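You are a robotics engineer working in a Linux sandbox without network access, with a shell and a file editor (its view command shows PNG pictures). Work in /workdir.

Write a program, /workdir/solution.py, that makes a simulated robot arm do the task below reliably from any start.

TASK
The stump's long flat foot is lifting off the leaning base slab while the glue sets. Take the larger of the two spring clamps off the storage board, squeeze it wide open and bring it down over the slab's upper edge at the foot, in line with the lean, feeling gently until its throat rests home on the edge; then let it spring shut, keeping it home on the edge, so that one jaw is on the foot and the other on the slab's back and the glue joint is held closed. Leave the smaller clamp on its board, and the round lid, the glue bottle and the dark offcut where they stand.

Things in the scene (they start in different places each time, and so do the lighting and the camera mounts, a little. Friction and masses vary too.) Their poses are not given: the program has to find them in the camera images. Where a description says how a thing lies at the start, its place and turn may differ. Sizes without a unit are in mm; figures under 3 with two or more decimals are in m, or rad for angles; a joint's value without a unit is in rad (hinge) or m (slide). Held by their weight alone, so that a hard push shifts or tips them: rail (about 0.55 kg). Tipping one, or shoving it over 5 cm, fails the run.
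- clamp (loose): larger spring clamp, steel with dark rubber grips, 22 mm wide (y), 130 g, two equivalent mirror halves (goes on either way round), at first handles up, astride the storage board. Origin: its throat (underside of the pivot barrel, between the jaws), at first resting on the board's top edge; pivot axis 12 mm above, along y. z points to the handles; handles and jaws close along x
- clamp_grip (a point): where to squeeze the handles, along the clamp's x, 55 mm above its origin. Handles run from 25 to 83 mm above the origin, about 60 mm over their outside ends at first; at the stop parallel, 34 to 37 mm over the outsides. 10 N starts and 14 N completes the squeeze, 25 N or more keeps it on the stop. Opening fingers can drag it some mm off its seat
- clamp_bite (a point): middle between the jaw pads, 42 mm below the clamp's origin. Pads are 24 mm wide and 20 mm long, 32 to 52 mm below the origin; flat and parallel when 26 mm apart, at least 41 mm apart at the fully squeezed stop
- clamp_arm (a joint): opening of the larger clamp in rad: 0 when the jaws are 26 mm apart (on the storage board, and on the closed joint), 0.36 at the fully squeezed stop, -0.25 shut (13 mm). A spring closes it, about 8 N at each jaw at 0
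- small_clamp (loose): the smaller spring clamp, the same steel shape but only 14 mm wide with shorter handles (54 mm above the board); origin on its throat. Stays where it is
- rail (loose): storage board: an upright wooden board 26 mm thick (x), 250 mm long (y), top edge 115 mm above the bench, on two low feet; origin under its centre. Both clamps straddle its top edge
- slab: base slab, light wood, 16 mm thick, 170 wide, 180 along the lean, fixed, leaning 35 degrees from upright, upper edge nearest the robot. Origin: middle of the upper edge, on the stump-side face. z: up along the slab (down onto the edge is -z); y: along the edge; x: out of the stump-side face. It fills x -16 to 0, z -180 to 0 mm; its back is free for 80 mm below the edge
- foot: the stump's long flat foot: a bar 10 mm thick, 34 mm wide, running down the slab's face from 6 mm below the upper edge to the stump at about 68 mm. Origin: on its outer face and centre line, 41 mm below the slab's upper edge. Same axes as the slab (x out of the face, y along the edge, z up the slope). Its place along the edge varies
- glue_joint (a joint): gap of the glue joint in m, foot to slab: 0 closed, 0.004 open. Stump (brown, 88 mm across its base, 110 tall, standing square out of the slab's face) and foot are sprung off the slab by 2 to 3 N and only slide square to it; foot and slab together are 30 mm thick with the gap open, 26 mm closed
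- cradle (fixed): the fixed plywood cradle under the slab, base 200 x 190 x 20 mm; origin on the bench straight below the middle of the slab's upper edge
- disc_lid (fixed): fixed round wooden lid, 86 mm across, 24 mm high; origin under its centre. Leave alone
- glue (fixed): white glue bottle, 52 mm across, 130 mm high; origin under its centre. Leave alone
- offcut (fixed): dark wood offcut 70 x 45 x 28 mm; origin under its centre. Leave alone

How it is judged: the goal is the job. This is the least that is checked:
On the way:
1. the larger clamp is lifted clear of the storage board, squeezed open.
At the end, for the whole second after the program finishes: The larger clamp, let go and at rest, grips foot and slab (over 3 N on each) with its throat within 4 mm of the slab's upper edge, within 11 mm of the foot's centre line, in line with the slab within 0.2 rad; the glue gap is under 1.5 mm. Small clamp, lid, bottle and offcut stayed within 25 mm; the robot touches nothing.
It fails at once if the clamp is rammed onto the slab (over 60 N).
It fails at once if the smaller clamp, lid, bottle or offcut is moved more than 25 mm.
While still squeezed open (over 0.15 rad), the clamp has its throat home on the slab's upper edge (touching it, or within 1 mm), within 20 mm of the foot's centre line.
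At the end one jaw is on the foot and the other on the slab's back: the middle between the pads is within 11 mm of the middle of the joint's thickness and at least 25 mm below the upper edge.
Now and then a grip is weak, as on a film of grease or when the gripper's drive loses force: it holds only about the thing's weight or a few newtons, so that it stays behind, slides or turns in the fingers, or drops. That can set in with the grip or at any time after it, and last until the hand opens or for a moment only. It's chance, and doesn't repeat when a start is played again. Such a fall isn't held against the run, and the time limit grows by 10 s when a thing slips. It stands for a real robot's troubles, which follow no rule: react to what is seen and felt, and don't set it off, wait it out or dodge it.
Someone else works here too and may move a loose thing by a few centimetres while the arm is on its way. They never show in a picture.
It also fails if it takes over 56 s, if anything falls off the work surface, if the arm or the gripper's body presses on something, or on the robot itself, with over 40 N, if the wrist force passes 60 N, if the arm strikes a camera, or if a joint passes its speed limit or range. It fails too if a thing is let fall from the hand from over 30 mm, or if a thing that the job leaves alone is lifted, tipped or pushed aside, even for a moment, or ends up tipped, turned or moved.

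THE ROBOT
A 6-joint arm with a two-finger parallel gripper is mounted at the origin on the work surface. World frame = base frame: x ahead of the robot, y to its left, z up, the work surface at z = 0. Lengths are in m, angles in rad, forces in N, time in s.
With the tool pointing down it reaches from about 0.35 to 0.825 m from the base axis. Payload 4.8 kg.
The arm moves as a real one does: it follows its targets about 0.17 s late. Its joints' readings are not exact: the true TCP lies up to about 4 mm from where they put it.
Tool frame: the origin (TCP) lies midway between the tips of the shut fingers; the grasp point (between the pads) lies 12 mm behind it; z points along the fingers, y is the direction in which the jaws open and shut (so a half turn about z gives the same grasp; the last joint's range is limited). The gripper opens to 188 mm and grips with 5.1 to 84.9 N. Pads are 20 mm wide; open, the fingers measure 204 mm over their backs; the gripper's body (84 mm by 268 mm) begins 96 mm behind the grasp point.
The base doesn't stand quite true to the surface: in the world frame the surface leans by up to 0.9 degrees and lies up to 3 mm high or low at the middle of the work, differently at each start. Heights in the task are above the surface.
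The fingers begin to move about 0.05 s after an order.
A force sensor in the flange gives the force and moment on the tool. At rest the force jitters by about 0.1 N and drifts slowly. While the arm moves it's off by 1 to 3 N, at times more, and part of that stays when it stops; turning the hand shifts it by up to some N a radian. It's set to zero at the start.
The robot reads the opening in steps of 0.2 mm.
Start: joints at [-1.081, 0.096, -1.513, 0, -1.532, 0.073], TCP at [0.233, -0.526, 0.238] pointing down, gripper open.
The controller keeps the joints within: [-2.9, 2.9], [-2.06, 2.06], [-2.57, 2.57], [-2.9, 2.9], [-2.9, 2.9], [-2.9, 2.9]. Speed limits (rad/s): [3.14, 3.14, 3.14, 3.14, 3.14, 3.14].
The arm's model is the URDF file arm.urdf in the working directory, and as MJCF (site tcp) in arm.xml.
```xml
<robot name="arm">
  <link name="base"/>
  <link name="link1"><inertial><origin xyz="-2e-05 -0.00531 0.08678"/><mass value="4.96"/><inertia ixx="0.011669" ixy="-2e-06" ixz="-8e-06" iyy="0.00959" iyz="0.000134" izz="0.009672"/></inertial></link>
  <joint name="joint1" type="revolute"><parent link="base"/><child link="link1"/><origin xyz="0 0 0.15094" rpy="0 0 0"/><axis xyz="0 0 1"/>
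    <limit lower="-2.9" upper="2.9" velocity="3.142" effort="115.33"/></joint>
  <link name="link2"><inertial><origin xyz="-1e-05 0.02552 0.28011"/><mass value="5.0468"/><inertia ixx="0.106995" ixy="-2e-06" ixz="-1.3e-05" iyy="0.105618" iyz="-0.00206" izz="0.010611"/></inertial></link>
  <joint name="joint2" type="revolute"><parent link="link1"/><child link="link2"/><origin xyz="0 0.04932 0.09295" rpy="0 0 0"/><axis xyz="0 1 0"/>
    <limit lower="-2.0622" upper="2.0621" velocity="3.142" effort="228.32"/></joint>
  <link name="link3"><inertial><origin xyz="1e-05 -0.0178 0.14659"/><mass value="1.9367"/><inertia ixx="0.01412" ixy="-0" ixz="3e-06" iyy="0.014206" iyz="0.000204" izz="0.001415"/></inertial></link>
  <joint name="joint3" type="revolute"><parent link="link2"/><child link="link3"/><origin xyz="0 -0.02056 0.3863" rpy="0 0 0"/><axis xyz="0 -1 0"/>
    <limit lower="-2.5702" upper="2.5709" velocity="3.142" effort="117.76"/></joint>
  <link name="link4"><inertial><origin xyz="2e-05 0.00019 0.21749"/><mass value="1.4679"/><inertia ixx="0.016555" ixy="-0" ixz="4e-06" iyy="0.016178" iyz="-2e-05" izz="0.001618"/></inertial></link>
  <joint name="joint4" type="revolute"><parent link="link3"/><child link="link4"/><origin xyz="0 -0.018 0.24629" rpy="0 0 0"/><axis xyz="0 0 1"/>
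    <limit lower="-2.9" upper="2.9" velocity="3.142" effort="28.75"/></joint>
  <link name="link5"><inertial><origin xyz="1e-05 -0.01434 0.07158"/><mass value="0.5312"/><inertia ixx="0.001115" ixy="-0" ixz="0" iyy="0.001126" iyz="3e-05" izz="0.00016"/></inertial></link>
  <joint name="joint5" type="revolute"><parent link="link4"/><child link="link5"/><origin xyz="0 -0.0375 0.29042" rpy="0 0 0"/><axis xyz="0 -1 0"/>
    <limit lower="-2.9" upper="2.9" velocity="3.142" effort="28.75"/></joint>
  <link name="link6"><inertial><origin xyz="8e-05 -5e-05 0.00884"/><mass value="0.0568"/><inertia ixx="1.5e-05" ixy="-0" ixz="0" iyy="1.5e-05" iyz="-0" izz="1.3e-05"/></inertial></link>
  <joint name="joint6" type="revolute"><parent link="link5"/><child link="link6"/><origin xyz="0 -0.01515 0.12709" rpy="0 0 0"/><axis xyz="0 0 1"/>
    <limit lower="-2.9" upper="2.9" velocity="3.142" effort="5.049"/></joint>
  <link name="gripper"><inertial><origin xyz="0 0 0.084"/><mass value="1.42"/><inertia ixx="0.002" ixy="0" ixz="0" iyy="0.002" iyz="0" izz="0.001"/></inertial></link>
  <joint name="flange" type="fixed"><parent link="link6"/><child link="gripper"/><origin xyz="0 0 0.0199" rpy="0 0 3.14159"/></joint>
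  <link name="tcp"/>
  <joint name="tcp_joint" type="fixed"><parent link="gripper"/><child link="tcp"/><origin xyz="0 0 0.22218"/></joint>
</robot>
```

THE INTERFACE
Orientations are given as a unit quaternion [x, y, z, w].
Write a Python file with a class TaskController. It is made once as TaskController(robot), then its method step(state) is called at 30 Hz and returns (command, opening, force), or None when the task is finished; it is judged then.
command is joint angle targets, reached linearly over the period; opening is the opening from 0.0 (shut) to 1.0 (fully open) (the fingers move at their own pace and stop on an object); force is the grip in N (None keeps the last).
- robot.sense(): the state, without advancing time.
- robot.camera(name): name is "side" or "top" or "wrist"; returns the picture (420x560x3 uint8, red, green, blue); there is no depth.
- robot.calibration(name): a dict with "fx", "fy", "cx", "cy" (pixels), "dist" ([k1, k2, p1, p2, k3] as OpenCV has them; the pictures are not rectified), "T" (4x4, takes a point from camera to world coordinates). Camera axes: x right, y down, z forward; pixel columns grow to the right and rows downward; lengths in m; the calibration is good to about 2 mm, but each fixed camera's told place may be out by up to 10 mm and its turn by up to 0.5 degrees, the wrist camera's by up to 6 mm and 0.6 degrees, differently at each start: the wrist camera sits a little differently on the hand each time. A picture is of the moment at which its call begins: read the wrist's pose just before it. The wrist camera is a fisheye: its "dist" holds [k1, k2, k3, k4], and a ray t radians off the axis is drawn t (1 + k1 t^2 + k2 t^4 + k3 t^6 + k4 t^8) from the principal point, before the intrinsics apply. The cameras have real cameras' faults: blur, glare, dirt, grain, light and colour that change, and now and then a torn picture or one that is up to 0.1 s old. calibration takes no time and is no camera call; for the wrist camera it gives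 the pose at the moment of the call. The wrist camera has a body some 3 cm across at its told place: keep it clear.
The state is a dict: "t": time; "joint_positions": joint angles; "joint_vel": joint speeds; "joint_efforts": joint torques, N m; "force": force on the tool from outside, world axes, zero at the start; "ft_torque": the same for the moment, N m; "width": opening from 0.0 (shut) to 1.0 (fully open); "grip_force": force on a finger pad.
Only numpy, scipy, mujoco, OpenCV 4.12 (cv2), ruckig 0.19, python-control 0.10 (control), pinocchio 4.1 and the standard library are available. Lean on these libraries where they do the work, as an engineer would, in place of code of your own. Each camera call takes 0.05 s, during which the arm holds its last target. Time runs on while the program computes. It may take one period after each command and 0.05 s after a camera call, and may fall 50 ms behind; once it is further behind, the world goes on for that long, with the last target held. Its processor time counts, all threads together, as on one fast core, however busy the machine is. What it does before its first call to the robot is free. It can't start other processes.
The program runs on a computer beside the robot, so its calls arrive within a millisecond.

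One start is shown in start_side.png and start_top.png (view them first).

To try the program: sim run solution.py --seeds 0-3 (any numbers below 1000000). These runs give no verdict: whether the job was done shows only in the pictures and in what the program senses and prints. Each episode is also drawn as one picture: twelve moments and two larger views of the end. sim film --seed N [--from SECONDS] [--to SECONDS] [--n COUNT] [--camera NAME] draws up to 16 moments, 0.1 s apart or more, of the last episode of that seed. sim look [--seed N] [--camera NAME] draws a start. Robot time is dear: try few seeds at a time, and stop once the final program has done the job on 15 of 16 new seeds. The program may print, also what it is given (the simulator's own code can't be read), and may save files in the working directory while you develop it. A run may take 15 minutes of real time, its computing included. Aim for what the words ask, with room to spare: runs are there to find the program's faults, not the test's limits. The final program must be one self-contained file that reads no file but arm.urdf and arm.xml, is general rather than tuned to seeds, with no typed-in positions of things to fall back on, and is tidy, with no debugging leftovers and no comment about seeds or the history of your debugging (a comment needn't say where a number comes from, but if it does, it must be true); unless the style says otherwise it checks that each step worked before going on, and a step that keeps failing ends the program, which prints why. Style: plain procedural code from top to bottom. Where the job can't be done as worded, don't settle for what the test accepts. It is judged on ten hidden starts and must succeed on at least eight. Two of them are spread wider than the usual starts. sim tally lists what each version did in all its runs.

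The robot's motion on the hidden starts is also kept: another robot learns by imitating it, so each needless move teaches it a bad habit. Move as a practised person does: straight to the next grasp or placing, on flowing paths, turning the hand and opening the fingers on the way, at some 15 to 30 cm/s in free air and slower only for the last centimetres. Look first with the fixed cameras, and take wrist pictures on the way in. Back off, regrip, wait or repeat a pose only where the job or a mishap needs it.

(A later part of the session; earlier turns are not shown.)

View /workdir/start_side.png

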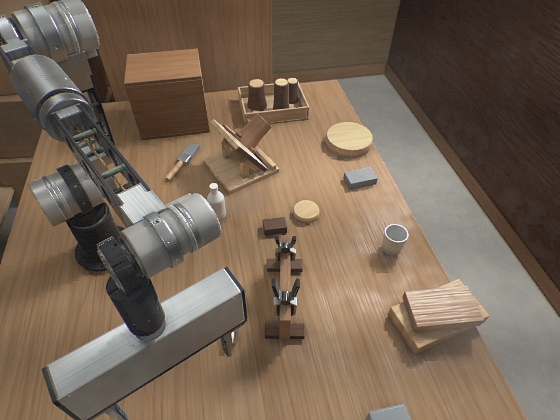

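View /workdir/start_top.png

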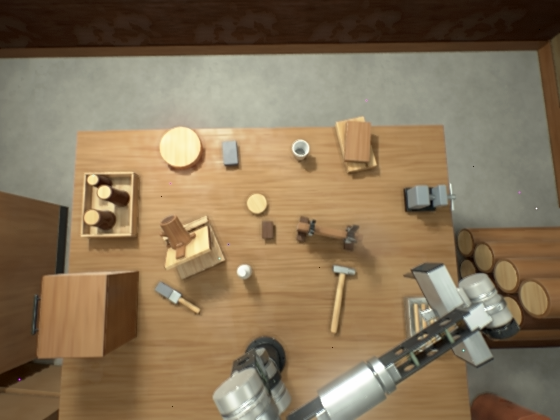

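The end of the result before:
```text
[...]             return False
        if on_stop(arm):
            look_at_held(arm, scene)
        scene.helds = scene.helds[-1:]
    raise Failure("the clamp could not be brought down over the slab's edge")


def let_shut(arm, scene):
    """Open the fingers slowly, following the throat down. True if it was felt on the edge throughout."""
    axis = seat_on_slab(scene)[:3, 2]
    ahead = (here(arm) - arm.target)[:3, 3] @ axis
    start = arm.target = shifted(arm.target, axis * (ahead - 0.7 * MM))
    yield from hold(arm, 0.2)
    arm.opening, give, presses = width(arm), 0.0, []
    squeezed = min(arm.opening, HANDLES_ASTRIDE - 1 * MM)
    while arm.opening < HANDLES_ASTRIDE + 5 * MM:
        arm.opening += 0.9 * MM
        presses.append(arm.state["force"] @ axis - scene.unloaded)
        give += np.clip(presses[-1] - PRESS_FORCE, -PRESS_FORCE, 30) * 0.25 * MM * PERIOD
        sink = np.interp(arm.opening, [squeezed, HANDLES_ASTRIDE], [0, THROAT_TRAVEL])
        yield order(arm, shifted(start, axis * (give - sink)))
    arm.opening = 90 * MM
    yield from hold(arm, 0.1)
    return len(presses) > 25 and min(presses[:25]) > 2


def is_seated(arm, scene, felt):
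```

```bash
cd /workdir && cat dev/p3_arm.py dev/p4_job.py; cat dev/t7.py
```

```bash
cd /workdir && cat dev/p1_vision.py | head -420; sim tally | tail -40
```

```text


# ---------------------------------------------------------------- the arm
# The "hand" frame has its origin at the TCP and the axes of a squarely held clamp:
# the fingers close along x, z points back toward the wrist, and the camera is on the -y side.

ARM_FILE = "arm.xml" if os.path.exists("arm.xml") else os.path.join(os.path.dirname(__file__), "arm.xml")
ARM = mujoco.MjModel.from_xml_path(ARM_FILE)
ARM_DATA = mujoco.MjData(ARM)
TOOL_TO_HAND = pose(yaw=-np.pi / 2, roll=np.pi)
JOINT_RANGE = np.array([2.9, 2.06, 2.57, 2.9, 2.9, 2.9]) - 0.015
USABLE_RANGE = np.array([2.9, 2.06, 2.58, 2.9, 2.2])     # joint 5: folded further, the hand nears the forearm
JOINT_SPEED, TURN_SPEED = 2.5, 1.7


class Failure(Exception):
    """A step could not be done; the message says why."""


def hand_pose(joints):
    ARM_DATA.qpos[:] = joints
    mujoco.mj_kinematics(ARM, ARM_DATA)
    tool = pose(*ARM_DATA.site_xpos[0])
    tool[:3, :3] = ARM_DATA.site_xmat[0].reshape(3, 3)
    return tool @ TOOL_TO_HAND


def solve_joints(hand, joints):
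    """The joint angles for a hand pose that lie nearest the given ones."""
    joints, jacobian = np.array(joints, float), np.zeros((6, 6))
    for _ in range(40):
        error = difference(hand, hand_pose(joints))
        if np.abs(error).max() < 1e-5:
            break
        mujoco.mj_comPos(ARM, ARM_DATA)
        mujoco.mj_jacSite(ARM, ARM_DATA, jacobian[:3], jacobian[3:], 0)
        step = np.linalg.solve(jacobian.T @ jacobian + 1e-5 * np.eye(6), jacobian.T @ error)
        joints += step * min(1.0, 0.3 / np.abs(step).max())
    return joints


def joints_for(goal, joints):
    """The joint angles for a distant hand pose, with the last joint within half a turn of its middle."""
    start = hand_pose(joints)
    for share in (0.25, 0.5, 0.75, 1.0):
        joints = solve_joints(displaced(start, difference(goal, start) * share), joints)
    joints[5] = (joints[5] + np.pi) % (2 * np.pi) - np.pi
    return joints


def order(arm, hand):
    """The command that sends the hand to a pose, within the joints' ranges and speeds."""
    step = np.clip(solve_joints(hand, arm.joints), -JOINT_RANGE, JOINT_RANGE) - arm.joints
    arm.joints = arm.joints + step * min(1.0, JOINT_SPEED * PERIOD / (np.abs(step).max() + 1e-9))
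    arm.target = hand
    return arm.joints, arm.opening / FULL_OPENING, arm.grip


def note_state(arm, state):
    arm.state = state
    arm.history = arm.history[-8:] + [(state["t"], state["joint_positions"])]


def here(arm):
    """Where the hand is, as opposed to `arm.target`, where it was last sent."""
    return hand_pose(arm.state["joint_positions"])


def width(arm):
    return arm.state["width"] * FULL_OPENING


def fixed_views(arm):
    lenses = {name: arm.robot.calibration(name) for name in ("top", "side")}
    return [make_view(arm.robot.camera(name), lens, lens["T"]) for name, lens in lenses.items()]


def wrist_view(arm):
    """A wrist picture, posed in the hand's frame."""
    note_state(arm, arm.robot.sense())
    view = make_view(arm.robot.camera("wrist"), arm.lens, arm.mount)
    hide(view, [BODY_OUTLINE])
    return view


def into_world(arm, view, held=None):
    """The wrist picture posed in the world, with the fingers and any clamp in them left out."""
    solids = finger_solids(width(arm))
    if held is not None:
        solids += [apply(pose(*held), solid) for solid in clamp_solids(angle=WIDE_OPEN)]
    hide(view, outlines(view, solids))
    view.pose = here(arm) @ arm.mount
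    return view


def estimate(sightings):
    """The median of the last three sightings, which one torn or misread picture cannot move."""
    return np.median(sightings[-3:], axis=0)


def add_sighting(arm, sightings, x):
    """Keep a wrist sighting. The picture may be up to 0.1 s old: the age that fits best is assumed."""
    times, joints = zip(*arm.history)
    seen, expected, options = np.linalg.inv(here(arm)) @ pose(*x[:6]), pose(*estimate(sightings)[:6]), []
    for age in np.linspace(0, 0.1, 7):
        frame = hand_pose([np.interp(times[-1] - age, times, angles) for angles in zip(*joints)]) @ seen
        miss = np.linalg.norm(np.r_[difference(frame, expected) * (1, 1, 1, 0.1, 0.1, 0.1), 0.03 * age])
        options.append((miss, parameters(frame)))
    best = min(options, key=lambda item: item[0])[1]
    best[3:] += np.round((x[3:6] - best[3:]) / (2 * np.pi)) * 2 * np.pi
    sightings.append(np.r_[best, x[6:]])


def make_route(arm, goal, up, rise, back, descent):
    """A flowing route for the hand: straight out along `up`, over an arch, and straight in against `back`.

    Its `at` gives the pose after a distance travelled; `pace` is the most speed that its turning allows.
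    """
    a, b = arm.target[:3, 3], goal[:3, 3]
    first, last = arm.joints, joints_for(goal, arm.joints)
    turn = np.linalg.norm(difference(goal, arm.target)[3:])
    height = (a - b) @ back
    if turn < 0.3 and height > -0.02 and np.linalg.norm(a - b - height * back) < 0.025:     # already in line
        rise, descent = 0.0, np.clip(height / 2, 1 * MM, descent)
        bends = 0.0, descent / 2
    else:
        span = max(np.linalg.norm(a + rise * up - b - descent * back), 0.08 * turn)
        bends = min(0.11 if rise else 0.05, span / 2), min(0.125, span / 2)
    arch = np.array([a + rise * up, a + (rise + bends[0]) * up, b + (descent + bends[1]) * back, b + descent * back])
    points = np.vstack([a, BPoly(arch[:, None], [0, 1])(np.linspace(0, 1, 80)), b])
    distance = np.r_[0, (np.linalg.norm(np.diff(points, axis=0), axis=1) + 1e-9).cumsum()]
    place = interp1d(distance, points, axis=0, fill_value="extrapolate")
    turning = 0.92 * (distance[-2] - rise)

    def at(travelled):
        """The hand turns as it would in a move of the joints, which keeps the wrist within its range."""
        u = np.clip((travelled - rise) / turning, 0, 1)
        hand = hand_pose(first + (last - first) * u * u * (3 - 2 * u))
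        hand[:3, 3] = place(travelled)
        return hand

    pace = TURN_SPEED * turning / (1.5 * max(turn, abs(last[5] - first[5]), 1e-6))
    return SimpleNamespace(at=at, length=distance[-1], pace=max(pace, 0.02))


def follow(arm, route, speed, aim=None, look=None, overrun=0.0):
    """Move the hand along a route, yielding (command, distance left) each period.

    speed(left) limits the pace. aim() is the latest goal, toward which the route is bent smoothly.
    look(left) gives the function that takes a picture, if one is wanted there.
    """
    planner, plan, motion = ruckig.Ruckig(7), ruckig.Trajectory(7), ruckig.InputParameter(7)
    motion.synchronization = ruckig.Synchronization.No
    motion.current_position = [0.0] * 7
    motion.max_acceleration = [0.8] + [0.4] * 3 + [2.0] * 3
    motion.max_jerk = [6.0] + [2.0] * 3 + [10.0] * 3
    end, last_picture, picture = route.at(route.length), -np.inf, None
    while True:
        left = route.length - motion.current_position[0]
        # A picture holds the arm's target still, so half of that time is made up on either side of it.
        if picture:
            picture()
            last_picture, picture, lead = arm.state["t"], None, CAMERA_TIME / 2
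        else:
            picture = look(left) if look and arm.state["t"] - last_picture > 0.17 else None
            lead = CAMERA_TIME / 2 if picture else 0.0
        motion.target_position = [route.length + overrun, *(difference(aim(), end) if aim else np.zeros(6))]
        motion.max_velocity = [np.clip(speed(left), 1e-4, route.pace)] + [0.12] * 3 + [0.6] * 3
        planner.calculate(motion, plan)
        motion.current_position, motion.current_velocity, motion.current_acceleration = plan.at_time(PERIOD + lead)
        travelled, *bend = motion.current_position
        yield order(arm, displaced(route.at(travelled), np.array(bend))), left
        if plan.duration < PERIOD:
            return


def shifted(hand, shift):
    return displaced(hand, np.r_[shift, 0, 0, 0])


def move_straight(arm, direction, distance, speed):
    start = arm.target
    route = SimpleNamespace(at=lambda travelled: shifted(start, direction * travelled), length=distance, pace=speed)
    for command, _ in follow(arm, route, lambda left: speed):
        yield command


def halt(arm):
    """Drop the part of the ordered motion that the arm has not made yet."""
    arm.target = here(arm)


def hold(arm, seconds):
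    for _ in range(round(seconds / PERIOD)):
        yield order(arm, arm.target)


# ---------------------------------------------------------------- the steps of the job
# `scene` holds the sightings of the board, the slab and the clamp in the hand. A `spot` is where the
# clamp is to be taken from: the storage board at first, or wherever a mishap has left it.

GRIP_FORCE, PRESS_FORCE = 40.0, 7.0
HANDLES_ASTRIDE, HANDLES_SHUT = 60 * MM, 77 * MM        # width over the handles' ends
HANDLES_AT_STOP = 29 * MM, 39 * MM
THROAT_TRAVEL = 4.5 * MM            # squeezing the handles drives the throat this far from their ends
JAW_LENGTH = 54 * MM
CRUISE, FEEL = 0.28, 0.009
LATEST_RETRY = 50.0                 # no new try is begun after this time
UP = np.array([0.0, 0.0, 1.0])
EITHER_WAY = pose(), pose(yaw=np.pi)
GRASP = pose(z=43 * MM)             # the hand in the clamp's frame, with the pads at the grip point

# How carrying the clamp to the slab can end.
HOME, BLOCKED, NOT_FELT = "the throat is home", "a jaw met something", "the slab's edge was not felt"
GAVE_WAY, SLIDING = "the handles left their stop", "the clamp is sliding in the fingers"


def clamp_on_rail(x):
    return place_rail(x)[1]


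def seat_on_rail(scene):
    return clamp_on_rail(estimate(scene.rails))


def seat_on_slab(scene):
    """Where the clamp goes: on the edge, at the foot, between the middles of the open and the closed joint."""
    return place_slab(estimate(scene.slabs))[1] @ pose(x=-1.5 * MM)


def clamp_in_hand(arm, scene):
    return here(arm) @ pose(*scene.helds[-1])


def on_stop(arm):
    return HANDLES_AT_STOP[0] < width(arm) < HANDLES_AT_STOP[1]


def first_look(arm):
    """Find the board and the slab with the fixed cameras, and the wrist camera's true mount."""
    for _ in range(3):
        views = fixed_views(arm)
        arm.lens = arm.robot.calibration("wrist")
        told = np.linalg.inv(hand_pose(arm.robot.sense()["joint_positions"])) @ arm.lens["T"]
        arm.mount, fingers_match = find_mount(arm.robot.camera("wrist"), arm.lens, told, width(arm))
        (rail, rail_match), (slab, slab_match) = find_rail(views), find_slab(views)
        if min(fingers_match, rail_match, slab_match) > FAIR_MATCH:
            return SimpleNamespace(rails=[rail], slabs=[slab], held_match=0.3, first_views=views)
    raise Failure("the fingers, the storage board or the slab cannot be made out in the pictures")


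def spot_on_rail(scene):
    return SimpleNamespace(model=ASTRIDE, sightings=scene.rails, track=track_rail, frame=clamp_on_rail,
                           up=UP, obstacles=np.empty((0, 3)))


def spot_elsewhere(scene, view, model, x):
    """The spot of a clamp found after a mishap, with points on the things that stand around."""
    rail = estimate(scene.rails)
    things = [(RAIL, np.r_[rail[:6], rail[7], rail[7]]), (SLAB, estimate(scene.slabs))]
    things = things + find_obstacles(scene.first_views, view, x[:3]) if is_fallen(model) else []
    points = [np.linspace(*thing.corners(y)[thing.edges.T], 12).reshape(-1, 3) for thing, y in things]
    return SimpleNamespace(model=model, sightings=[x], track=lambda view, x, wide: track_clamp(view, x, model, wide),
                           frame=lambda x: model.place(x)[0], up=UP if is_fallen(model) else pose(*x[:5])[:3, 2],
                           obstacles=np.vstack([np.empty((0, 3))] + points))


def possible_grasps(model):
    """Hand poses in the clamp's frame, each with the width between the fingers there and a cost.

    A fallen clamp is taken with the hand slanted toward its handles, so that it can be turned upright.
    """
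    if not is_fallen(model):
        return [(GRASP, HANDLES_SHUT if model is SHUT else HANDLES_ASTRIDE, 0.0)]
    if model is ON_SIDE:
        places = [(pose(y=-7 * MM, z=70 * MM), HANDLES_SHUT), (pose(y=-7 * MM, z=-7 * MM), 52 * MM)]
    else:
        places = [(pose(z=PIVOT, yaw=-np.pi / 2, roll=-0.17), 26 * MM)]
    return [(place @ pose(roll=slant) @ pose(z=-12 * MM), across, 4 * slant)
            for place, across in places for slant in np.radians([45, 60, 75, 90])]


def clash(hand, across, points):
    """How deep, in mm, the hand and wrist would cut into these points on coming straight to this pose."""
    x, y, z = apply(np.linalg.inv(hand), points).T / MM
    # Fingers, body, camera and wrist: middle and half width along x and y, and where each begins along z.
    blocks = [(0, across / MM / 2 + 16, 0, 12, 0), (0, 138, 0, 46, 104), (22, 22, -80, 22, 180), (0, 100, 0, 70, 320)]
    return max(np.min([half_x - abs(x - mid_x), half_y - abs(y - mid_y), z - low], axis=0).max(initial=0)
               for mid_x, half_x, mid_y, half_y, low in blocks)


def plan_grasp(arm, scene, spot):
    """Choose how to take the clamp and which way round to put it on.

    Turning costs, as do a wrist near its limit, a stretched elbow and coming close to other things.
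    """
    fallen, clamp = is_fallen(spot.model), spot.frame(estimate(spot.sightings))
    seat = seat_on_rail(scene) @ pose(z=JAW_LENGTH / 2) if fallen else seat_on_slab(scene)
    spot.rise, spot.descent = (0.22, 0.2) if fallen else (0.06, 0.07)
    options = []
    for (grasp, across, cost), take, put in product(possible_grasps(spot.model), EITHER_WAY, EITHER_WAY):
        taken, placed, joints = clamp @ grasp @ take, seat @ put @ grasp @ take, arm.joints
        for hand in (taken @ pose(z=spot.descent), taken, placed, placed @ pose(z=0.08)):
            reached, depth = joints_for(hand, joints), clash(hand, across, spot.obstacles)
            missed = np.abs(difference(hand, hand_pose(reached))).max() > 1e-3
            if missed or depth > 6 or np.any(abs(reached[:5]) > USABLE_RANGE):
                break
            turn = np.linalg.norm(difference(hand, hand_pose(joints))[3:])
            cost += abs(reached[5] - joints[5]) + turn * (1.5 if hand is placed else 0.5)   # rather turn empty
            cost += 10 * (abs(reached[5]) > 2.7) + 30 * max(reached[2] + 1.1, 0) + 3 * depth
            joints = reached
        else:
            options.append((cost, grasp @ take, across, take, put))
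    if not options:
        raise Failure("the clamp is where the hand cannot reach it, or cannot take it to its place")
    _, spot.grasp, spot.across, take, put = min(options, key=lambda option: option[0])

    # The halves are alike, so the held clamp's frame is taken to be the one whose x is the hand's.
    spot.put = put @ take
    travel = THROAT_TRAVEL * np.interp(spot.across, [55 * MM, HANDLES_ASTRIDE, HANDLES_SHUT], [0, 1, 2])
    scene.helds = [parameters(np.linalg.inv(spot.grasp) @ take @ pose(z=-travel))]
< truncated lines 322-340 >
...t):
        return look if left < 0.25 and (left > 0.035 or not seen.sure) else None

    def speed(left):
        """The fingers go down beside the clamp only once the pictures show them in line."""
        return np.interp(left, [0.04, 0.2], [last_speed, CRUISE]) * (seen.sure or left > 0.065)

    route = make_route(arm, aim(), UP, 0.0, aim()[:3, 2], spot.descent)
    deadline, forces = arm.state["t"] + route.length / min(route.pace, 0.2) + 6, []
    for command, left in follow(arm, route, speed, aim, when):
        arm.opening = spot.across + np.interp(left, [0, 0.02], room)
        yield command
        forces.append(arm.state["force"])
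        if left < 0.09 and np.linalg.norm(forces[-1] - np.median(forces[-24:], 0)) > 10:
            halt(arm)
            yield from move_straight(arm, arm.target[:3, 2], 0.06, 0.15)
            return False
        if arm.state["t"] > deadline:
            raise Failure("the clamp cannot be seen well enough to take it")
    return True


def close_fingers(arm, scene, spot):
    """Close on the clamp. On the handles, give way as the throat is driven down and check for the stop."""
    start, axis = arm.target, (arm.target @ pose(*scene.helds[-1]))[:3, 2]
    on_handles = spot.across >= HANDLES_ASTRIDE
    expected = np.mean(HANDLES_AT_STOP) if on_handles else spot.across
    while arm.opening > expected - 25 * MM:
        arm.opening -= (2.5 if arm.opening > spot.across + 6 * MM else 1.5) * MM
        rise = np.interp(arm.opening, [38 * MM, HANDLES_ASTRIDE + 3 * MM], [THROAT_TRAVEL, 0]) * on_handles
        yield order(arm, shifted(start, axis * rise))
        if abs(width(arm) - expected) < 5 * MM and arm.state["grip_force"] > 25:
            arm.opening = expected - 14 * MM
            return True
    return False


def look_at_held(arm, scene):
    """Take a wrist picture and note how the clamp sits in the fingers. Returns the picture."""
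    view = wrist_view(arm)
    x, match = track_held(view, scene.helds[-1], scene.held_match)
    if match > FAIR_MATCH:
        scene.helds.append(x)
        scene.held_match = match
    return view


def carry_to_slab(arm, scene, spot, rise):
    """Lift the squeezed clamp, bring it over the foot and feel it down. Returns how that ended."""
    def aim():
        return seat_on_slab(scene) @ spot.put @ np.linalg.inv(pose(*estimate(scene.helds)))

    def look_at_slab():
        view = into_world(arm, look_at_held(arm, scene), scene.helds[-1])
        x, match = track_slab(view, estimate(scene.slabs))
        if match > GOOD_MATCH:
            add_sighting(arm, scene.slabs, x)

    def slab_known():
        return len(scene.slabs) > 2

    def when(left):
        if left < 0.22 and (left > 0.02 or not slab_known()):
            return look_at_slab
        return (lambda: look_at_held(arm, scene)) if 0.005 < route.length - left < rise + 0.02 else None

    def speed(left):
        leaving = np.interp(route.length - left, [0.03, 0.08], [0.12, CRUISE])
        arriving = np.interp(left, [0.006, 0.018, 0.07, 0.2], [FEEL, 0.055, 0.065, CRUISE])
        return min(leaving, arriving) * (slab_known() or left > 0.075)

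    axis = seat_on_slab(scene)[:3, 2]
    route = make_route(arm, aim(), spot.up, rise, axis, 0.07)
    deadline, forces = arm.state["t"] + route.length / min(route.pace, 0.2) + 8, []
    for command, left in follow(arm, route, speed, aim, when, overrun=12 * MM):
        yield command
        forces.append(arm.state["force"] @ axis)
        scene.unloaded = np.median(forces[-12:])
        slid = len(scene.helds) > 2 and np.linalg.norm((scene.helds[-1] - scene.helds[1])[:3]) > 8 * MM
        if not on_stop(arm):
            return GAVE_WAY
        if slid and left > 0.22:
            return SLIDING
        if left < 0.07 and forces[-1] - scene.unloaded > (3 if left < 0.01 else 6):
            return HOME if left < 0.012 else BLOCKED
        if arm.state["t"] > deadline:
            raise Failure("the slab cannot be seen well enough to put the clamp on")
    look_at_held(arm, scene)            # a slippery clamp is pushed up in the fingers with little force
    height = (np.linalg.inv(seat_on_slab(scene)) @ clamp_in_hand(arm, scene))[2, 3]
    return HOME if height < 3 * MM else NOT_FELT


def bring_home(arm, scene, spot):
    """Get the squeezed clamp's throat onto the slab's edge. False if it has to be gripped anew."""
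    clear = arm.target[:3, 3] + spot.rise * spot.up
    for _ in range(5):
        outcome = yield from carry_to_slab(arm, scene, spot, max((clear - arm.target[:3, 3]) @ spot.up, 0.01))
        if outcome == HOME:
            return True
        print(f"At {arm.state['t']:.1f} s: {outcome}.")
        seat = seat_on_slab(scene)
        if np.linalg.norm(clamp_in_hand(arm, scene)[:3, 3] - seat[:3, 3]) < 0.08:
            halt(arm)
        if outcome == BLOCKED:
            yield from move_straight(arm, seat[:3, 2], 0.03, 0.1)
        yield from hold(arm, 0.4)       # until the arm is at rest
        if (outcome == SLIDING or not on_stop(arm)) and (yield from put_down(arm, scene)):
            return False
        if on_stop(arm):
            look_at_held(arm, scene)
        scene.helds = scene.helds[-1:]
    raise Failure("the clamp could not be brought down over the slab's edge")


def let_shut(arm, scene):
    """Open the fingers slowly, following the throat down. True if it was felt on the edge throughout."""
    axis = seat_on_slab(scene)[:3, 2]
    ahead = (here(arm) - arm.target)[:3, 3] @ axis
    start = arm.target = shifted(arm.target, axis * (ahead - 0.7 * MM))
    yield from hold(arm, 0.2)
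    arm.opening, give, presses = width(arm), 0.0, []
    squeezed = min(arm.opening, HANDLES_ASTRIDE - 1 * MM)
    while arm.opening < HANDLES_ASTRIDE + 5 * MM:
        arm.opening += 0.9 * MM
        presses.append(arm.state["force"] @ axis - scene.unloaded)
        give += np.clip(presses[-1] - PRESS_FORCE, -PRESS_FORCE, 30) * 0.25 * MM * PERIOD
        sink = np.interp(arm.opening, [squeezed, HANDLES_ASTRIDE], [0, THROAT_TRAVEL])
        yield order(arm, shifted(start, axis * (give - sink)))
    arm.opening = 90 * MM
    yield from hold(arm, 0.1)
    return len(presses) > 25 and min(presses[:25]) > 2


def is_seated(arm, scene, felt):
    """Whether a wrist picture (or a second, as one may be torn) shows the released clamp in its place.

    The picture judges its depth only to a few mm, so there a felt press counts for more.
    """
    allowed = [4 * MM, 7 * MM, (7 if felt else 3.5) * MM, 0.12, 0.12, 0.12]
    for _ in range(2):
        offset, match = track_clamped(into_world(arm, wrist_view(arm)), estimate(scene.slabs))
        if match > FAIR_MATCH and np.all(np.abs(offset) < allowed):
            return True
    return False


# ---------------------------------------------------------------- mishaps

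def return_to_board(arm, scene, ways, rise):
    """Put the clamp back: over the board if it is squeezed open, else standing on its top edge.

    False if the jaws sprang open or shut on the way, or the clamp was lost.
    """
    squeezed, start_width = on_stop(arm), width(arm)
    rest = seat_on_rail(scene) @ pose(z=0.0 if squeezed else JAW_LENGTH)
    goals = [rest @ way @ np.linalg.inv(pose(*scene.helds[-1])) for way in ways]
    goal = min(goals, key=lambda hand: np.abs(joints_for(hand, arm.joints) - arm.joints).sum())
    route, forces = make_route(arm, goal, UP, rise, UP, 0.07 if squeezed else 0.04), []
    for command, left in follow(arm, route, lambda left: np.interp(left, [0.008, 0.025, 0.15], [0.012, 0.06, 0.22]),
                                overrun=5 * MM):
        yield command
        forces.append(arm.state["force"][2])
        if on_stop(arm) != squeezed or width(arm) < min(start_width - 8 * MM, HANDLES_AT_STOP[0]):
            yield from hold(arm, 0.3)
            return False
        if left < 0.06 and forces[-1] - np.median(forces[-12:]) > (3 if left < 0.01 else 6):
            halt(arm)
            break
    return True


def put_down(arm, scene):
    """Get a weakly held clamp onto something, so that the hand can open. False if it is still in the air."""
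    if width(arm) < HANDLES_AT_STOP[0]:
        return True
    if on_stop(arm):
        look_at_held(arm, scene)
    else:
        view = wrist_view(arm)
        hide(view, outlines(view, finger_solids(width(arm))))
        model = SHUT if width(arm) > (HANDLES_ASTRIDE + HANDLES_SHUT) / 2 else ASTRIDE
        x, match = track_clamp(view, scene.helds[-1], model, wide=True)
        if match > FAIR_MATCH:
            scene.helds.append(x * (0, 1, 1, 0, 0, 1))
    for seat in (seat_on_rail(scene), seat_on_slab(scene)):
        x, y, z = (np.linalg.inv(seat) @ clamp_in_hand(arm, scene))[:3, 3]
        if abs(x) < 12 * MM and abs(y) < 0.05 and z < JAW_LENGTH - 14 * MM:     # its jaws are over that edge
            return True
    return (yield from return_to_board(arm, scene, EITHER_WAY, 0.02))


def let_go(arm):
    """Open the fingers gently, wherever the clamp is."""
    gentle_until = HANDLES_SHUT if arm.state["grip_force"] > 1 else 0.0
    arm.opening = width(arm)
    while arm.opening < HANDLES_SHUT + 25 * MM:
        arm.opening += (1.5 if arm.opening < gentle_until else 6) * MM
        yield order(arm, arm.target)
    yield from hold(arm, 0.2)


def find_again(arm, scene, last):
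    """Find the clamp, last known at the given pose: on the board, on the slab or on the bench."""
    for _ in range(3):
        view, found = into_world(arm, wrist_view(arm)), []
        for seat in (seat_on_rail(scene), seat_on_slab(scene)):
            x, y, z = (np.linalg.inv(seat) @ last)[:3, 3]
            if np.hypot(x, y) < 0.08 and -0.03 < z < 0.2:
                for model, height in ((ASTRIDE, 15 * MM), (SHUT, JAW_LENGTH)):
                    guess = parameters(seat @ pose(y=y, z=height))
                    found.append((model, *track_clamp(view, guess, model, wide=True)))
        if all(match < SURE_MATCH for _, _, match in found):
            found.append(find_fallen(view, np.r_[last[:2, 3], estimate(scene.slabs)[2]]))
        model, x, match = max(found, key=lambda item: item[2])
        if match > GOOD_MATCH:
            return spot_elsewhere(scene, view, model, x)
        yield from move_straight(arm, UP, 0.06, 0.2)
        yield from hold(arm, 0.2)
    raise Failure("the clamp was lost and cannot be found on the board, on the slab or on the bench")


# ---------------------------------------------------------------- the job

def job(arm):
    """Look, take the clamp, squeeze it, bring it home, let it shut and check; after a mishap, start anew."""
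    scene = first_look(arm)
    spot = spot_on_rail(scene)
    for _ in range(5):
        plan_grasp(arm, scene, spot)
        if not (yield from reach_for_clamp(arm, spot)):
            trouble, last = "the hand met something on its way to the clamp", spot.frame(estimate(spot.sightings))
        elif not (yield from close_fingers(arm, scene, spot)):
            trouble, last = "the fingers did not close on the clamp as they should", clamp_in_hand(arm, scene)
            yield from let_go(arm)
        elif is_fallen(spot.model):
            yield from return_to_board(arm, scene, [spot.put], spot.rise)
            trouble, last = "the fallen clamp had to go back to the board", clamp_in_hand(arm, scene)
            yield from let_go(arm)
            yield from move_straight(arm, arm.target[:3, 2], 0.08, 0.2)
            yield from hold(arm, 0.2)
        elif not (yield from bring_home(arm, scene, spot)):
            trouble, last = "the grip did not hold", clamp_in_hand(arm, scene)
            yield from let_go(arm)
        else:
            felt = yield from let_shut(arm, scene)
            yield from move_straight(arm, arm.target[:3, 2], 0.06, 0.2)
            if is_seated(arm, scene, felt):
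                print("Done: the clamp is home on the slab's edge, over the foot.")
                return
            trouble, last = "the clamp does not sit right on the slab", seat_on_slab(scene)
        print(f"At {arm.state['t']:.1f} s: {trouble}.")
        if arm.state["t"] > LATEST_RETRY:
            raise Failure("there is no time left for another try")
        spot = yield from find_again(arm, scene, last)
    raise Failure(f"after five tries, {trouble}")


class TaskController:
    def __init__(self, robot):
        self.arm = SimpleNamespace(robot=robot, history=[], opening=FULL_OPENING, grip=GRIP_FORCE)
        self.commands = job(self.arm)

    def step(self, state):
        if not self.arm.history:
            self.arm.joints = np.array(state["joint_positions"])
            self.arm.target = hand_pose(self.arm.joints)
        note_state(self.arm, state)
        try:
            return next(self.commands, None)
        except Failure as failure:
            print(f"Stopped: {failure}.")
            return None
import sys;sys.path.insert(0,'/workdir');from solution import *
rng=np.random.default_rng(1);q0=np.array([-1.081,0.096,-1.513,0,-1.532,0.073]);res=[];fails=[]
for it in range(250):
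    sg=rng.choice([-1,1])
    rail=np.array([rng.uniform(.37,.70),sg*rng.uniform(.05,.38),0,rng.uniform(-1.1,1.1),0,0,.07,-.07]);rail[6:]*=rng.choice([-1,1])
    slab=np.array([rng.uniform(.36,.68),-sg*rng.uniform(.08,.37),0,rng.uniform(-.7,.7),0,0,rng.uniform(-.03,.03)])
    if np.hypot(*slab[:2])<.41 or np.linalg.norm(rail[:2]-slab[:2])<.28 or np.hypot(*clamp_on_rail(rail)[:2,3])>.82:continue
    arm=SimpleNamespace(joints=q0.copy(),target=hand_pose(q0),opening=.1,grip=40,state={'t':0});scene=SimpleNamespace(rails=[rail],slabs=[slab]);spot=spot_on_rail(scene)
    try:plan_grasp(arm,scene,spot)
    except Failure:fails.append((rail[[0,1,3]],slab[[0,1,3]]));continue
    g1=clamp_on_rail(rail)@spot.grasp;g2=seat_on_slab(scene)@spot.put@np.linalg.inv(pose(*scene.helds[0]));err=0;clr=9;turn=np.linalg.norm(difference(g2,g1)[3:]);mq=0
    pts=np.vstack([np.linspace(*m.corners(y)[m.edges.T],25).reshape(-1,3) for m,y in((RAIL,np.r_[rail[:6],rail[7],rail[7]]),(SLAB,slab))])
    for g,rise,sp in((g1,0,lambda l:np.interp(l,[.04,.2],[.09,.28])),(g2,.06,lambda l:np.interp(l,[.006,.018,.07,.2],[.009,.055,.065,.28]))):
        r=make_route(arm,g,UP,rise,g[:3,2],.07);cur=[g]
        def pic():cur[0]=displaced(g,rng.normal(size=6)*[.001,.001,.001,.003,.003,.003]*rng.choice([0,1e-6,1]));arm.state['t']+=.05
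        for c,left in follow(arm,r,sp,lambda:cur[0],lambda l:pic if .03<l<.25 else None):
            arm.state['t']+=PERIOD;H=hand_pose(c[0]);err=max(err,np.linalg.norm(difference(H,arm.target)[:3]));mq=max(mq,abs(c[0][5]))
            if rise and left>.075 and r.length-left>.075:clr=min(clr,np.linalg.norm(pts[:,None]-apply(H,np.array([(.027,0,-.098),(-.027,0,-.098)])),axis=2).min())
            assert arm.state['t']<30
    res.append((err,clr,turn,arm.state['t'],mq))
res=np.array(res);np.set_printoptions(precision=3,suppress=True);print(len(res),fails);print(np.percentile(res,[0,5,50,95,100],axis=0))
```

```text
"""Take the larger spring clamp off its board and clamp the stump's foot to the leaning slab.

Things are found by matching the edges of simple solid models to the pictures: roughly in the
fixed cameras, then finely in the wrist camera, whose mount is corrected from the fingers it sees.
The job itself is the generator `job` at the end, which yields one command per control period.
"""
import os
from itertools import product
from types import SimpleNamespace

import cv2
import mujoco
import numpy as np
import ruckig
from scipy.interpolate import BPoly, interp1d
from scipy.ndimage import maximum_filter
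from scipy.spatial.transform import Rotation

cv2.setNumThreads(1)

MM = 0.001
PERIOD = 1 / 30
CAMERA_TIME = 0.05
FULL_OPENING = 188 * MM
LEAN = np.radians(35)
BOARD_TOP = 115 * MM
SLAB_TOP = 178 * MM                 # height of the slab's upper edge over the bench
WIDE_OPEN, SPRUNG_SHUT = 0.36, -0.25
YAW, ROLL = 3, 5                    # places of these angles among a pose's parameters
PIVOT = 12 * MM                     # height of the clamp's pivot over its throat


# ---------------------------------------------------------------- poses

def pose(x=0.0, y=0.0, z=0.0, yaw=0.0, pitch=0.0, roll=0.0):
    """4x4 pose from a place and turns about z, then y, then x."""
    (ca, cb, cc), (sa, sb, sc) = np.cos([yaw, pitch, roll]), np.sin([yaw, pitch, roll])
    return np.array([[ca * cb, ca * sb * sc - sa * cc, ca * sb * cc + sa * sc, x],
                     [sa * cb, sa * sb * sc + ca * cc, sa * sb * cc - ca * sc, y],
                     [-sb, cb * sc, cb * cc, z],
                     [0.0, 0.0, 0.0, 1.0]])


def parameters(frame):
    """The inverse of `pose`."""
    return np.r_[frame[:3, 3], Rotation.from_matrix(frame[:3, :3]).as_euler("ZYX")]


def apply(frame, points):
    return points @ frame[:3, :3].T + frame[:3, 3]


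def difference(a, b):
    """Shift and rotation vector, in world axes, that take pose b to pose a."""
    return np.r_[a[:3, 3] - b[:3, 3], Rotation.from_matrix(a[:3, :3] @ b[:3, :3].T).as_rotvec()]


def displaced(frame, change):
    """The pose moved by a shift and a rotation vector, in world axes."""
    moved = frame.copy()
    moved[:3, 3] += change[:3]
    moved[:3, :3] = Rotation.from_rotvec(change[3:]).as_matrix() @ frame[:3, :3]
    return moved


# ---------------------------------------------------------------- shapes
# A solid is convex and given by its two end outlines. The three makers take mm.

def box(x0, x1, y0, y1, z0, z1):
    return MM * np.array([[(x0, y0, z), (x1, y0, z), (x1, y1, z), (x0, y1, z)] for z in (z0, z1)])


def bar(start, end, thickness, width):
    """Flat bar between two (x, z) points, centred on y = 0."""
    a, b = np.array(start, float), np.array(end, float)
    n = (b - a)[::-1] * (1, -1) * thickness / 2 / np.linalg.norm(b - a)
    return MM * np.array([[(x, y, z) for x, z in (a - n, a + n, b + n, b - n)]
                          for y in (-width / 2, width / 2)])


def cone(axis, centre, *ends):
    """Round solid along an axis (0, 1 or 2); each end is (place on the axis, radius)."""
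    a = np.arange(12) * np.pi / 6
    rings = [np.c_[np.full(12, h), centre[0] + r * np.cos(a), centre[1] + r * np.sin(a)] for h, r in ends]
    return MM * np.roll(np.array(rings), axis, 2)


def corners(solids):
    return np.vstack([solid.reshape(-1, 3) for solid in solids])


def clamp_solids(large=True, angle=0.0):
    width, handle_end = (21.5, (27.3, 80.5)) if large else (13.5, (22.2, 52.7))
    half = [bar((18.5, 29.5), handle_end, 8.2, width - 0.5), bar((5, 14), (18.5, 29.5), 5, width),
            bar((5, 10), (25, -3.4), 5.3, width), bar((25, -3.4), (22, -50.5), 5.3, width),
            box(13, 19.5, -width / 2 - 1, width / 2 + 1, -52, -32)]
    swing = pose(z=PIVOT, pitch=-angle / 2) @ pose(z=-PIVOT)
    half = [apply(swing, solid) for solid in half]
    barrel = cone(1, (12, 0), (-width / 2 - 2, 11.2), (width / 2 + 2, 11.2))
    return half + [solid * (-1, 1, 1) for solid in half] + [barrel]


def finger_solids(opening):
    pad, tip = box(-0.3, 2.7, -9, 9, 3, 63), box(2.7, 7.7, -9.2, 9.2, 0, 63)
    tip[1, 1:3, 0] = 11 * MM
    finger = [solid + (opening / 2, 0, 0) for solid in (pad, tip, box(2.7, 11.1, -15.4, 15.4, 63, 100))]
    return finger + [solid * (-1, 1, 1) for solid in finger]


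def make_model(parts, place):
    """Faces and edges of a thing made of several parts (lists of solids).

    place(x) gives each part's pose for the thing's parameters x.
    """
    solids = [solid for part in parts for solid in part]
    faces, first_face, edges, edge_faces, rounded, base = [], [], [], [], [], 0
    for solid in solids:
        n, f = solid.shape[1], len(faces)
        ring = [(i, (i + 1) % n) for i in range(n)]
        points = solid.reshape(-1, 3)
        for face in [(i, j, n + i) for i, j in ring] + [(0, 1, 2), (n, n + 1, n + 2)]:
            a, b, c = points[list(face)]
            outward = np.linalg.det([b - a, c - a, a - points.mean(0)]) > 0
            faces.append(base + np.array(face if outward else face[::-1]))
        for i, j in ring:
            edges += [(base + i, base + j), (base + n + i, base + n + j), (base + j, base + n + j)]
            edge_faces += [(f + i, f + n), (f + i, f + n + 1), (f + i, f + j)]
            rounded += [False, False, n > 4]
        first_face.append(f)
        base += 2 * n
    local = [corners(part) for part in parts]
    return SimpleNamespace(
        faces=np.array(faces), first_face=np.array(first_face), edges=np.array(edges),
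        edge_faces=np.array(edge_faces), rounded=np.array(rounded), place=place,
        part=np.repeat(np.arange(len(parts)), [len(points) for points in local]),
        corners=lambda x: np.vstack([apply(frame, points) for frame, points in zip(place(x), local)]))


def place_rail(x):
    """x: the board's pose and the places of the larger and the smaller clamp along it."""
    board = pose(*x[:6])
    return board, board @ pose(0, x[6], BOARD_TOP), board @ pose(0, x[7], BOARD_TOP)


def place_slab(x):
    """x: the cradle's pose and the foot's place along the slab's upper edge."""
    cradle = pose(*x[:6])
    slab = cradle @ pose(z=SLAB_TOP, pitch=-LEAN)
    return cradle, slab @ pose(y=x[6]), slab


def place_clamped(x):
    """x: as for the slab, then the clamp's pose relative to its proper seat on the closed joint."""
    cradle, foot, slab = place_slab(x)
    return cradle, foot @ pose(x=-4 * MM), slab, foot @ pose(x=-3 * MM) @ pose(*x[7:])


def place_whole(x):
    return [pose(*x)]


BOARD_SOLIDS = [box(-13, 13, -125, 125, 17, 115), box(-50, 50, 83, 117, 0, 17), box(-50, 50, -117, -83, 0, 17)]
CRADLE_SOLIDS = [box(-55, 145, -95, 95, 0, 20), box(116, 132.5, -95, 95, 20, 43)]
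STUMP_SOLIDS = [box(4, 14, -17, 17, -78, -6), box(14, 26, -12, 12, -85, -70.5),
                cone(0, (0, -117.4), (4, 43), (114, 33))]
SLAB_SOLIDS = [box(-16, 0, -85, 85, -180, 0)]

BOARD = make_model([BOARD_SOLIDS], place_whole)
RAIL = make_model([BOARD_SOLIDS, clamp_solids(), clamp_solids(large=False)], place_rail)
SLAB = make_model([CRADLE_SOLIDS, STUMP_SOLIDS, SLAB_SOLIDS], place_slab)
CLAMPED = make_model([CRADLE_SOLIDS, STUMP_SOLIDS, SLAB_SOLIDS, clamp_solids()], place_clamped)
BOTTLE = make_model([[cone(2, (0, 0), (0, 26), (85, 26)), cone(2, (0, 0), (110, 12), (130, 12))]], place_whole)
LID = make_model([[cone(2, (0, 0), (0, 43), (24, 43))]], place_whole)
OFFCUT = make_model([[box(-35, 35, -22.5, 22.5, 0, 28)]], place_whole)

# The larger clamp: squeezed in the hand, astride an edge, shut and upright, or fallen on the bench.
HELD = make_model([clamp_solids(angle=WIDE_OPEN), finger_solids(34 * MM)], lambda x: [pose(*x), pose()])
ASTRIDE = make_model([clamp_solids()], place_whole)
SHUT = make_model([clamp_solids(angle=SPRUNG_SHUT)], place_whole)
ON_SIDE = make_model([clamp_solids(angle=SPRUNG_SHUT)], lambda x: [pose(*x) @ pose(z=12.5 * MM, roll=-np.pi / 2)])
ON_BACK = make_model([clamp_solids(angle=SPRUNG_SHUT)], lambda x: [pose(*x) @ pose(z=26.3 * MM, pitch=1.4)])


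def is_fallen(model):
    return model is ON_SIDE or model is ON_BACK


# ---------------------------------------------------------------- matching shapes to pictures

def make_view(picture, lens, camera_pose):
    """A picture prepared for edge matching.

    `colour` is brightness and two colour differences, relative to the surroundings. `field` is the
    edge direction as a doubled angle, with a length that goes from 0 (flat) to 1 (a clear edge).
    """
    rgb = cv2.medianBlur(picture, 3).astype(np.float32)
    rgb /= cv2.blur(rgb, (41, 41)) + 12
    colour = cv2.transform(rgb, np.float32([[0.3, 0.5, 0.2], [1.2, -1.2, 0], [0, 0.8, -0.8]]))
    colour[:, :, 1:] = cv2.GaussianBlur(colour[:, :, 1:], (7, 7), 1.5)      # grain is worst in the colours
    soft = cv2.GaussianBlur(colour, (3, 3), 0.7)
    gx, gy = cv2.Sobel(soft, -1, 1, 0, scale=1 / 8), cv2.Sobel(soft, -1, 0, 1, scale=1 / 8)
    xx, yy, xy = (cv2.transform(g, np.ones((1, 3), np.float32)) for g in (gx * gx, gy * gy, gx * gy))
    texture = float(np.median((xx + yy)[100:300:4, 150:420:4]))
    total = xx + yy + 0.012 ** 2 + 1.2 * texture
    return SimpleNamespace(picture=picture, lens=lens, pose=camera_pose, colour=colour, texture=texture,
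                           field=cv2.merge([(xx - yy) / total, 2 * xy / total]),
                           clear=np.ones(picture.shape[:2], np.uint8))


def softened(view):
    """The view with its edges spread out, for searching in coarse steps."""
    return SimpleNamespace(**{**vars(view), "field": cv2.GaussianBlur(view.field, (0, 0), 1.0)})


def to_pixels(lens, x, y, z):
    k = [float(value) for value in lens["dist"]]
    if len(k) == 4:
        r = np.sqrt(x * x + y * y) + 1e-9
        t = np.arctan2(r, z)
        s = t * t
        gain = t * (1 + s * (k[0] + s * (k[1] + s * (k[2] + s * k[3])))) / r
        u, v = x * gain, y * gain
    else:
        u, v = x / z, y / z
        if any(k):
            s = u * u + v * v
            gain = 1 + s * (k[0] + s * (k[1] + s * k[4])) + 2 * k[2] * v + 2 * k[3] * u
            u, v = u * gain + k[3] * s, v * gain + k[2] * s
    return u * float(lens["fx"]) + float(lens["cx"]), v * float(lens["fy"]) + float(lens["cy"])


def project(view, points):
    return np.stack(to_pixels(view.lens, *((points - view.pose[:3, 3]) @ view.pose[:3, :3]).T), -1)


def outlines(view, solids):
    return [cv2.convexHull(np.int32(project(view, solid.reshape(-1, 3)).round())) for solid in solids]


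def hide(view, polygons):
    """Mark these parts of the picture as not to be used."""
    for polygon in polygons:
        for image in (view.clear, view.field):
            cv2.fillPoly(image, [polygon], 0)
            cv2.polylines(image, [polygon], True, 0, 4)


def visible_edges(view, model, x, spacing, part=None):
    """Points, about `spacing` pixels apart, on those edges of the model (or one part) that the camera can see."""
    points = model.corners(x)
    a, b, c = points[model.faces.T]
    normal = np.cross(b - a, c - a)
    normal /= np.linalg.norm(normal, axis=1)[:, None]
    level = (normal * a).sum(1) - 0.2 * MM
    eye = normal @ view.pose[:3, 3] - level
    facing = (eye > 0)[model.edge_faces]
    drawn = np.where(model.rounded, facing[:, 0] != facing[:, 1], facing.any(1))
    if part is not None:
        drawn &= model.part[model.edges[:, 0]] == part
    length = np.linalg.norm(np.subtract(*project(view, points)[model.edges.T]), axis=1)
    count = drawn * np.minimum(length / spacing + 0.5, 40).astype(int)
    edge = np.repeat(np.arange(len(count)), count)
    share = ((np.arange(len(edge)) - np.repeat(count.cumsum() - count, count) + 0.5) / count[edge])[:, None]
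    start, end = model.edges[edge].T
    spot = points[start] * (1 - share) + points[end] * share

    # Clip each line of sight against every solid's faces.
    height = np.float32(np.einsum("fk,nk->fn", normal, spot) - level[:, None])
    eye = np.float32(eye[:, None])
    crossing = height / (height - eye + 1e-12)
    enter = np.maximum.reduceat(np.where(height > 0, np.where(eye > 0, 9, crossing), 0), model.first_face)
    leave = np.minimum.reduceat(np.where((height <= 0) & (eye > 0), crossing, 1), model.first_face)
    pixel = project(view, spot)
    seen = ~(enter < leave).any(0) & (sample(view.clear, *pixel.T[:, :, None]).ravel() > 0)

    start, end, share, spot, pixel = start[seen], end[seen], share[seen], spot[seen], pixel[seen]
    along = project(view, spot + 0.01 * (points[end] - points[start])) - pixel
    along /= np.linalg.norm(along, axis=1)[:, None]
    return SimpleNamespace(start=start, end=end, share=share, spot=spot, pixel=pixel, along=along,
                           across=along[:, ::-1] * (-1, 1))


def sample(image, u, v, method=cv2.INTER_LINEAR):
    if not u.size:
        return np.zeros(u.shape + image.shape[2:], np.float32)
    return cv2.remap(image, np.asarray(u, np.float32), np.asarray(v, np.float32), method)


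def edge_scores(view, edges, shifts):
    """For each shift in the world, the mean agreement (1 is perfect) of the edge points with the picture."""
    turn = view.pose[:3, :3]
    spot, shifts = np.float32((edges.spot - view.pose[:3, 3]) @ turn), np.float32(shifts @ turn)
    field = sample(view.field, *to_pixels(view.lens, *(shifts[:, k, None] + spot[:, k] for k in range(3))))
    nx, ny = np.float32(edges.across.T)
    wanted = np.c_[nx * nx - ny * ny, 2 * nx * ny].ravel()
    return np.einsum("sk,k->s", field.reshape(len(shifts), len(wanted)), wanted) / max(len(nx), 20)


def agreement(view, model, x, part=None):
    return edge_scores(view, visible_edges(view, model, x, 4, part), np.zeros((1, 3)))[0]


def grid(xs, ys):
    return np.array(np.meshgrid(xs, ys, [0.0], indexing="ij")).reshape(3, -1).T


def search_near(view, model, x, reach, step, turns, angle=YAW, part=None):
    """The best match among the given turns of one angle and shifts, up to `reach`, square to its axis."""
    steps = np.arange(-round(reach / step), round(reach / step) + 1) * step
    shifts = grid(steps, steps)
    if angle == ROLL:
        shifts = np.roll(shifts, 1, axis=1) @ pose(*x[:6])[:3, :3].T
    best, best_score = x, -np.inf
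    for turn in turns:
        trial = np.array(x, float)
        trial[angle] += turn
        edges = visible_edges(view, model, trial, 7, part)
        scores = edge_scores(view, edges, shifts)
        if scores.max() > best_score:
            trial[:3] += shifts[scores.argmax()]
            best, best_score = trial, scores.max()
    return best


def slide_scores(view, model, x, part, index, places):
    """Mean agreement of one part at each of the places along its y axis, which x[index] sets."""
    shifts = np.outer(places - x[index], model.place(x)[0][:3, 1])
    return edge_scores(view, visible_edges(view, model, x, 3, part), shifts)


def fit(view, model, x, expected, spread, widths=(3.0, 1.5, 1.0)):
    """Pull the model's edges onto the picture's, under a Gaussian prior (expected, spread).

    Parameters with no spread stay fixed. Each width is one round's catch range in pixels.
    """
    x, spread = np.array(x, float), np.array(spread, float)
    free = np.flatnonzero(spread)
    prior, faint = 1 / spread[free] ** 2, 0.028 ** 2 + 6 * view.texture
    for width in widths:
        edges = visible_edges(view, model, x, 4)
        rows = np.arange(len(edges.spot))
        if len(rows) < 10:
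            break
        slopes = np.empty((len(rows), len(free)))
        for column, index in enumerate(free):
            points = model.corners(x + 1e-4 * (np.arange(len(x)) == index))
            moved = project(view, points[edges.start] * (1 - edges.share) + points[edges.end] * edges.share)
            slopes[:, column] = ((moved - edges.pixel) * edges.across).sum(1) / 1e-4

        # Peaks of contrast across each edge are its candidates.
        offsets = np.arange(-3 * width - 2, 3 * width + 2.1, 0.5)
        line = edges.pixel.T[:, :, None] + edges.across.T[:, :, None] * offsets
        profile = sum(sample(view.colour, *(line + k * edges.along.T[:, :, None])) for k in (-1.5, 0, 1.5)) / 3
        contrast = np.linalg.norm(profile[:, 3:] - profile[:, :-3], axis=2) / 1.5
        before, middle, after = contrast[:, :-2], contrast[:, 1:-1], contrast[:, 2:]
        strength = (middle > before) * (middle >= after) * middle ** 2 / (middle ** 2 + faint)
        peaks = offsets[2:-3] + 0.25 + 0.25 * np.clip((after - before) / (2 * middle - before - after + 1e-9), -1, 1)

        change = np.zeros(len(free))
        for catch in width * np.array([1.0, 0.85, 0.7, 0.6]):
            weights = strength * np.exp(-0.5 * ((peaks - (slopes @ change)[:, None]) / catch) ** 2)
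            best = weights.argmax(1)
            weighted = slopes.T * weights[rows, best] / max(width, 1.5) ** 2
            change = np.linalg.solve(weighted @ slopes + np.diag(prior),
                                     weighted @ peaks[rows, best] + prior * (expected - x)[free])
        x[free] += change
    return x
version 1, dev/cap.py: 2 runs, on seeds 0-1; peak wrist force 0 N, highest fall 0 mm, largest shift of a thing to be left alone 0 mm
version 2, dev/scan.py: 1 runs, on seeds 0; peak wrist force 8 N, highest fall 0 mm, largest shift of a thing to be left alone 0 mm
version 3, dev/cap.py: 14 runs, on seeds 2-15; peak wrist force 2 N, highest fall 0 mm, largest shift of a thing to be left alone 0 mm
version 4, dev/wrap.py: 13 runs, on seeds 0-12; peak wrist force 29 N, highest fall 0 mm, largest shift of a thing to be left alone 0 mm
version 5, dev/inj.py: 4 runs, on seeds 20-23; peak wrist force 15 N, highest fall 204 mm, largest shift of a thing to be left alone 4 mm
version 6, dev/inj.py: 12 runs, on seeds 4,12,15,23-27; peak wrist force 34 N, highest fall 201 mm, largest shift of a thing to be left alone 6 mm
version 7, dev/inj2.py: 4 runs, on seeds 28-31; peak wrist force 17 N, highest fall 0 mm, largest shift of a thing to be left alone 0 mm
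version 8, dev/wrap.py: 4 runs, on seeds 29,31-33; peak wrist force 14 N, highest fall 0 mm, largest shift of a thing to be left alone 0 mm
The program as it stands hasn't run.
```

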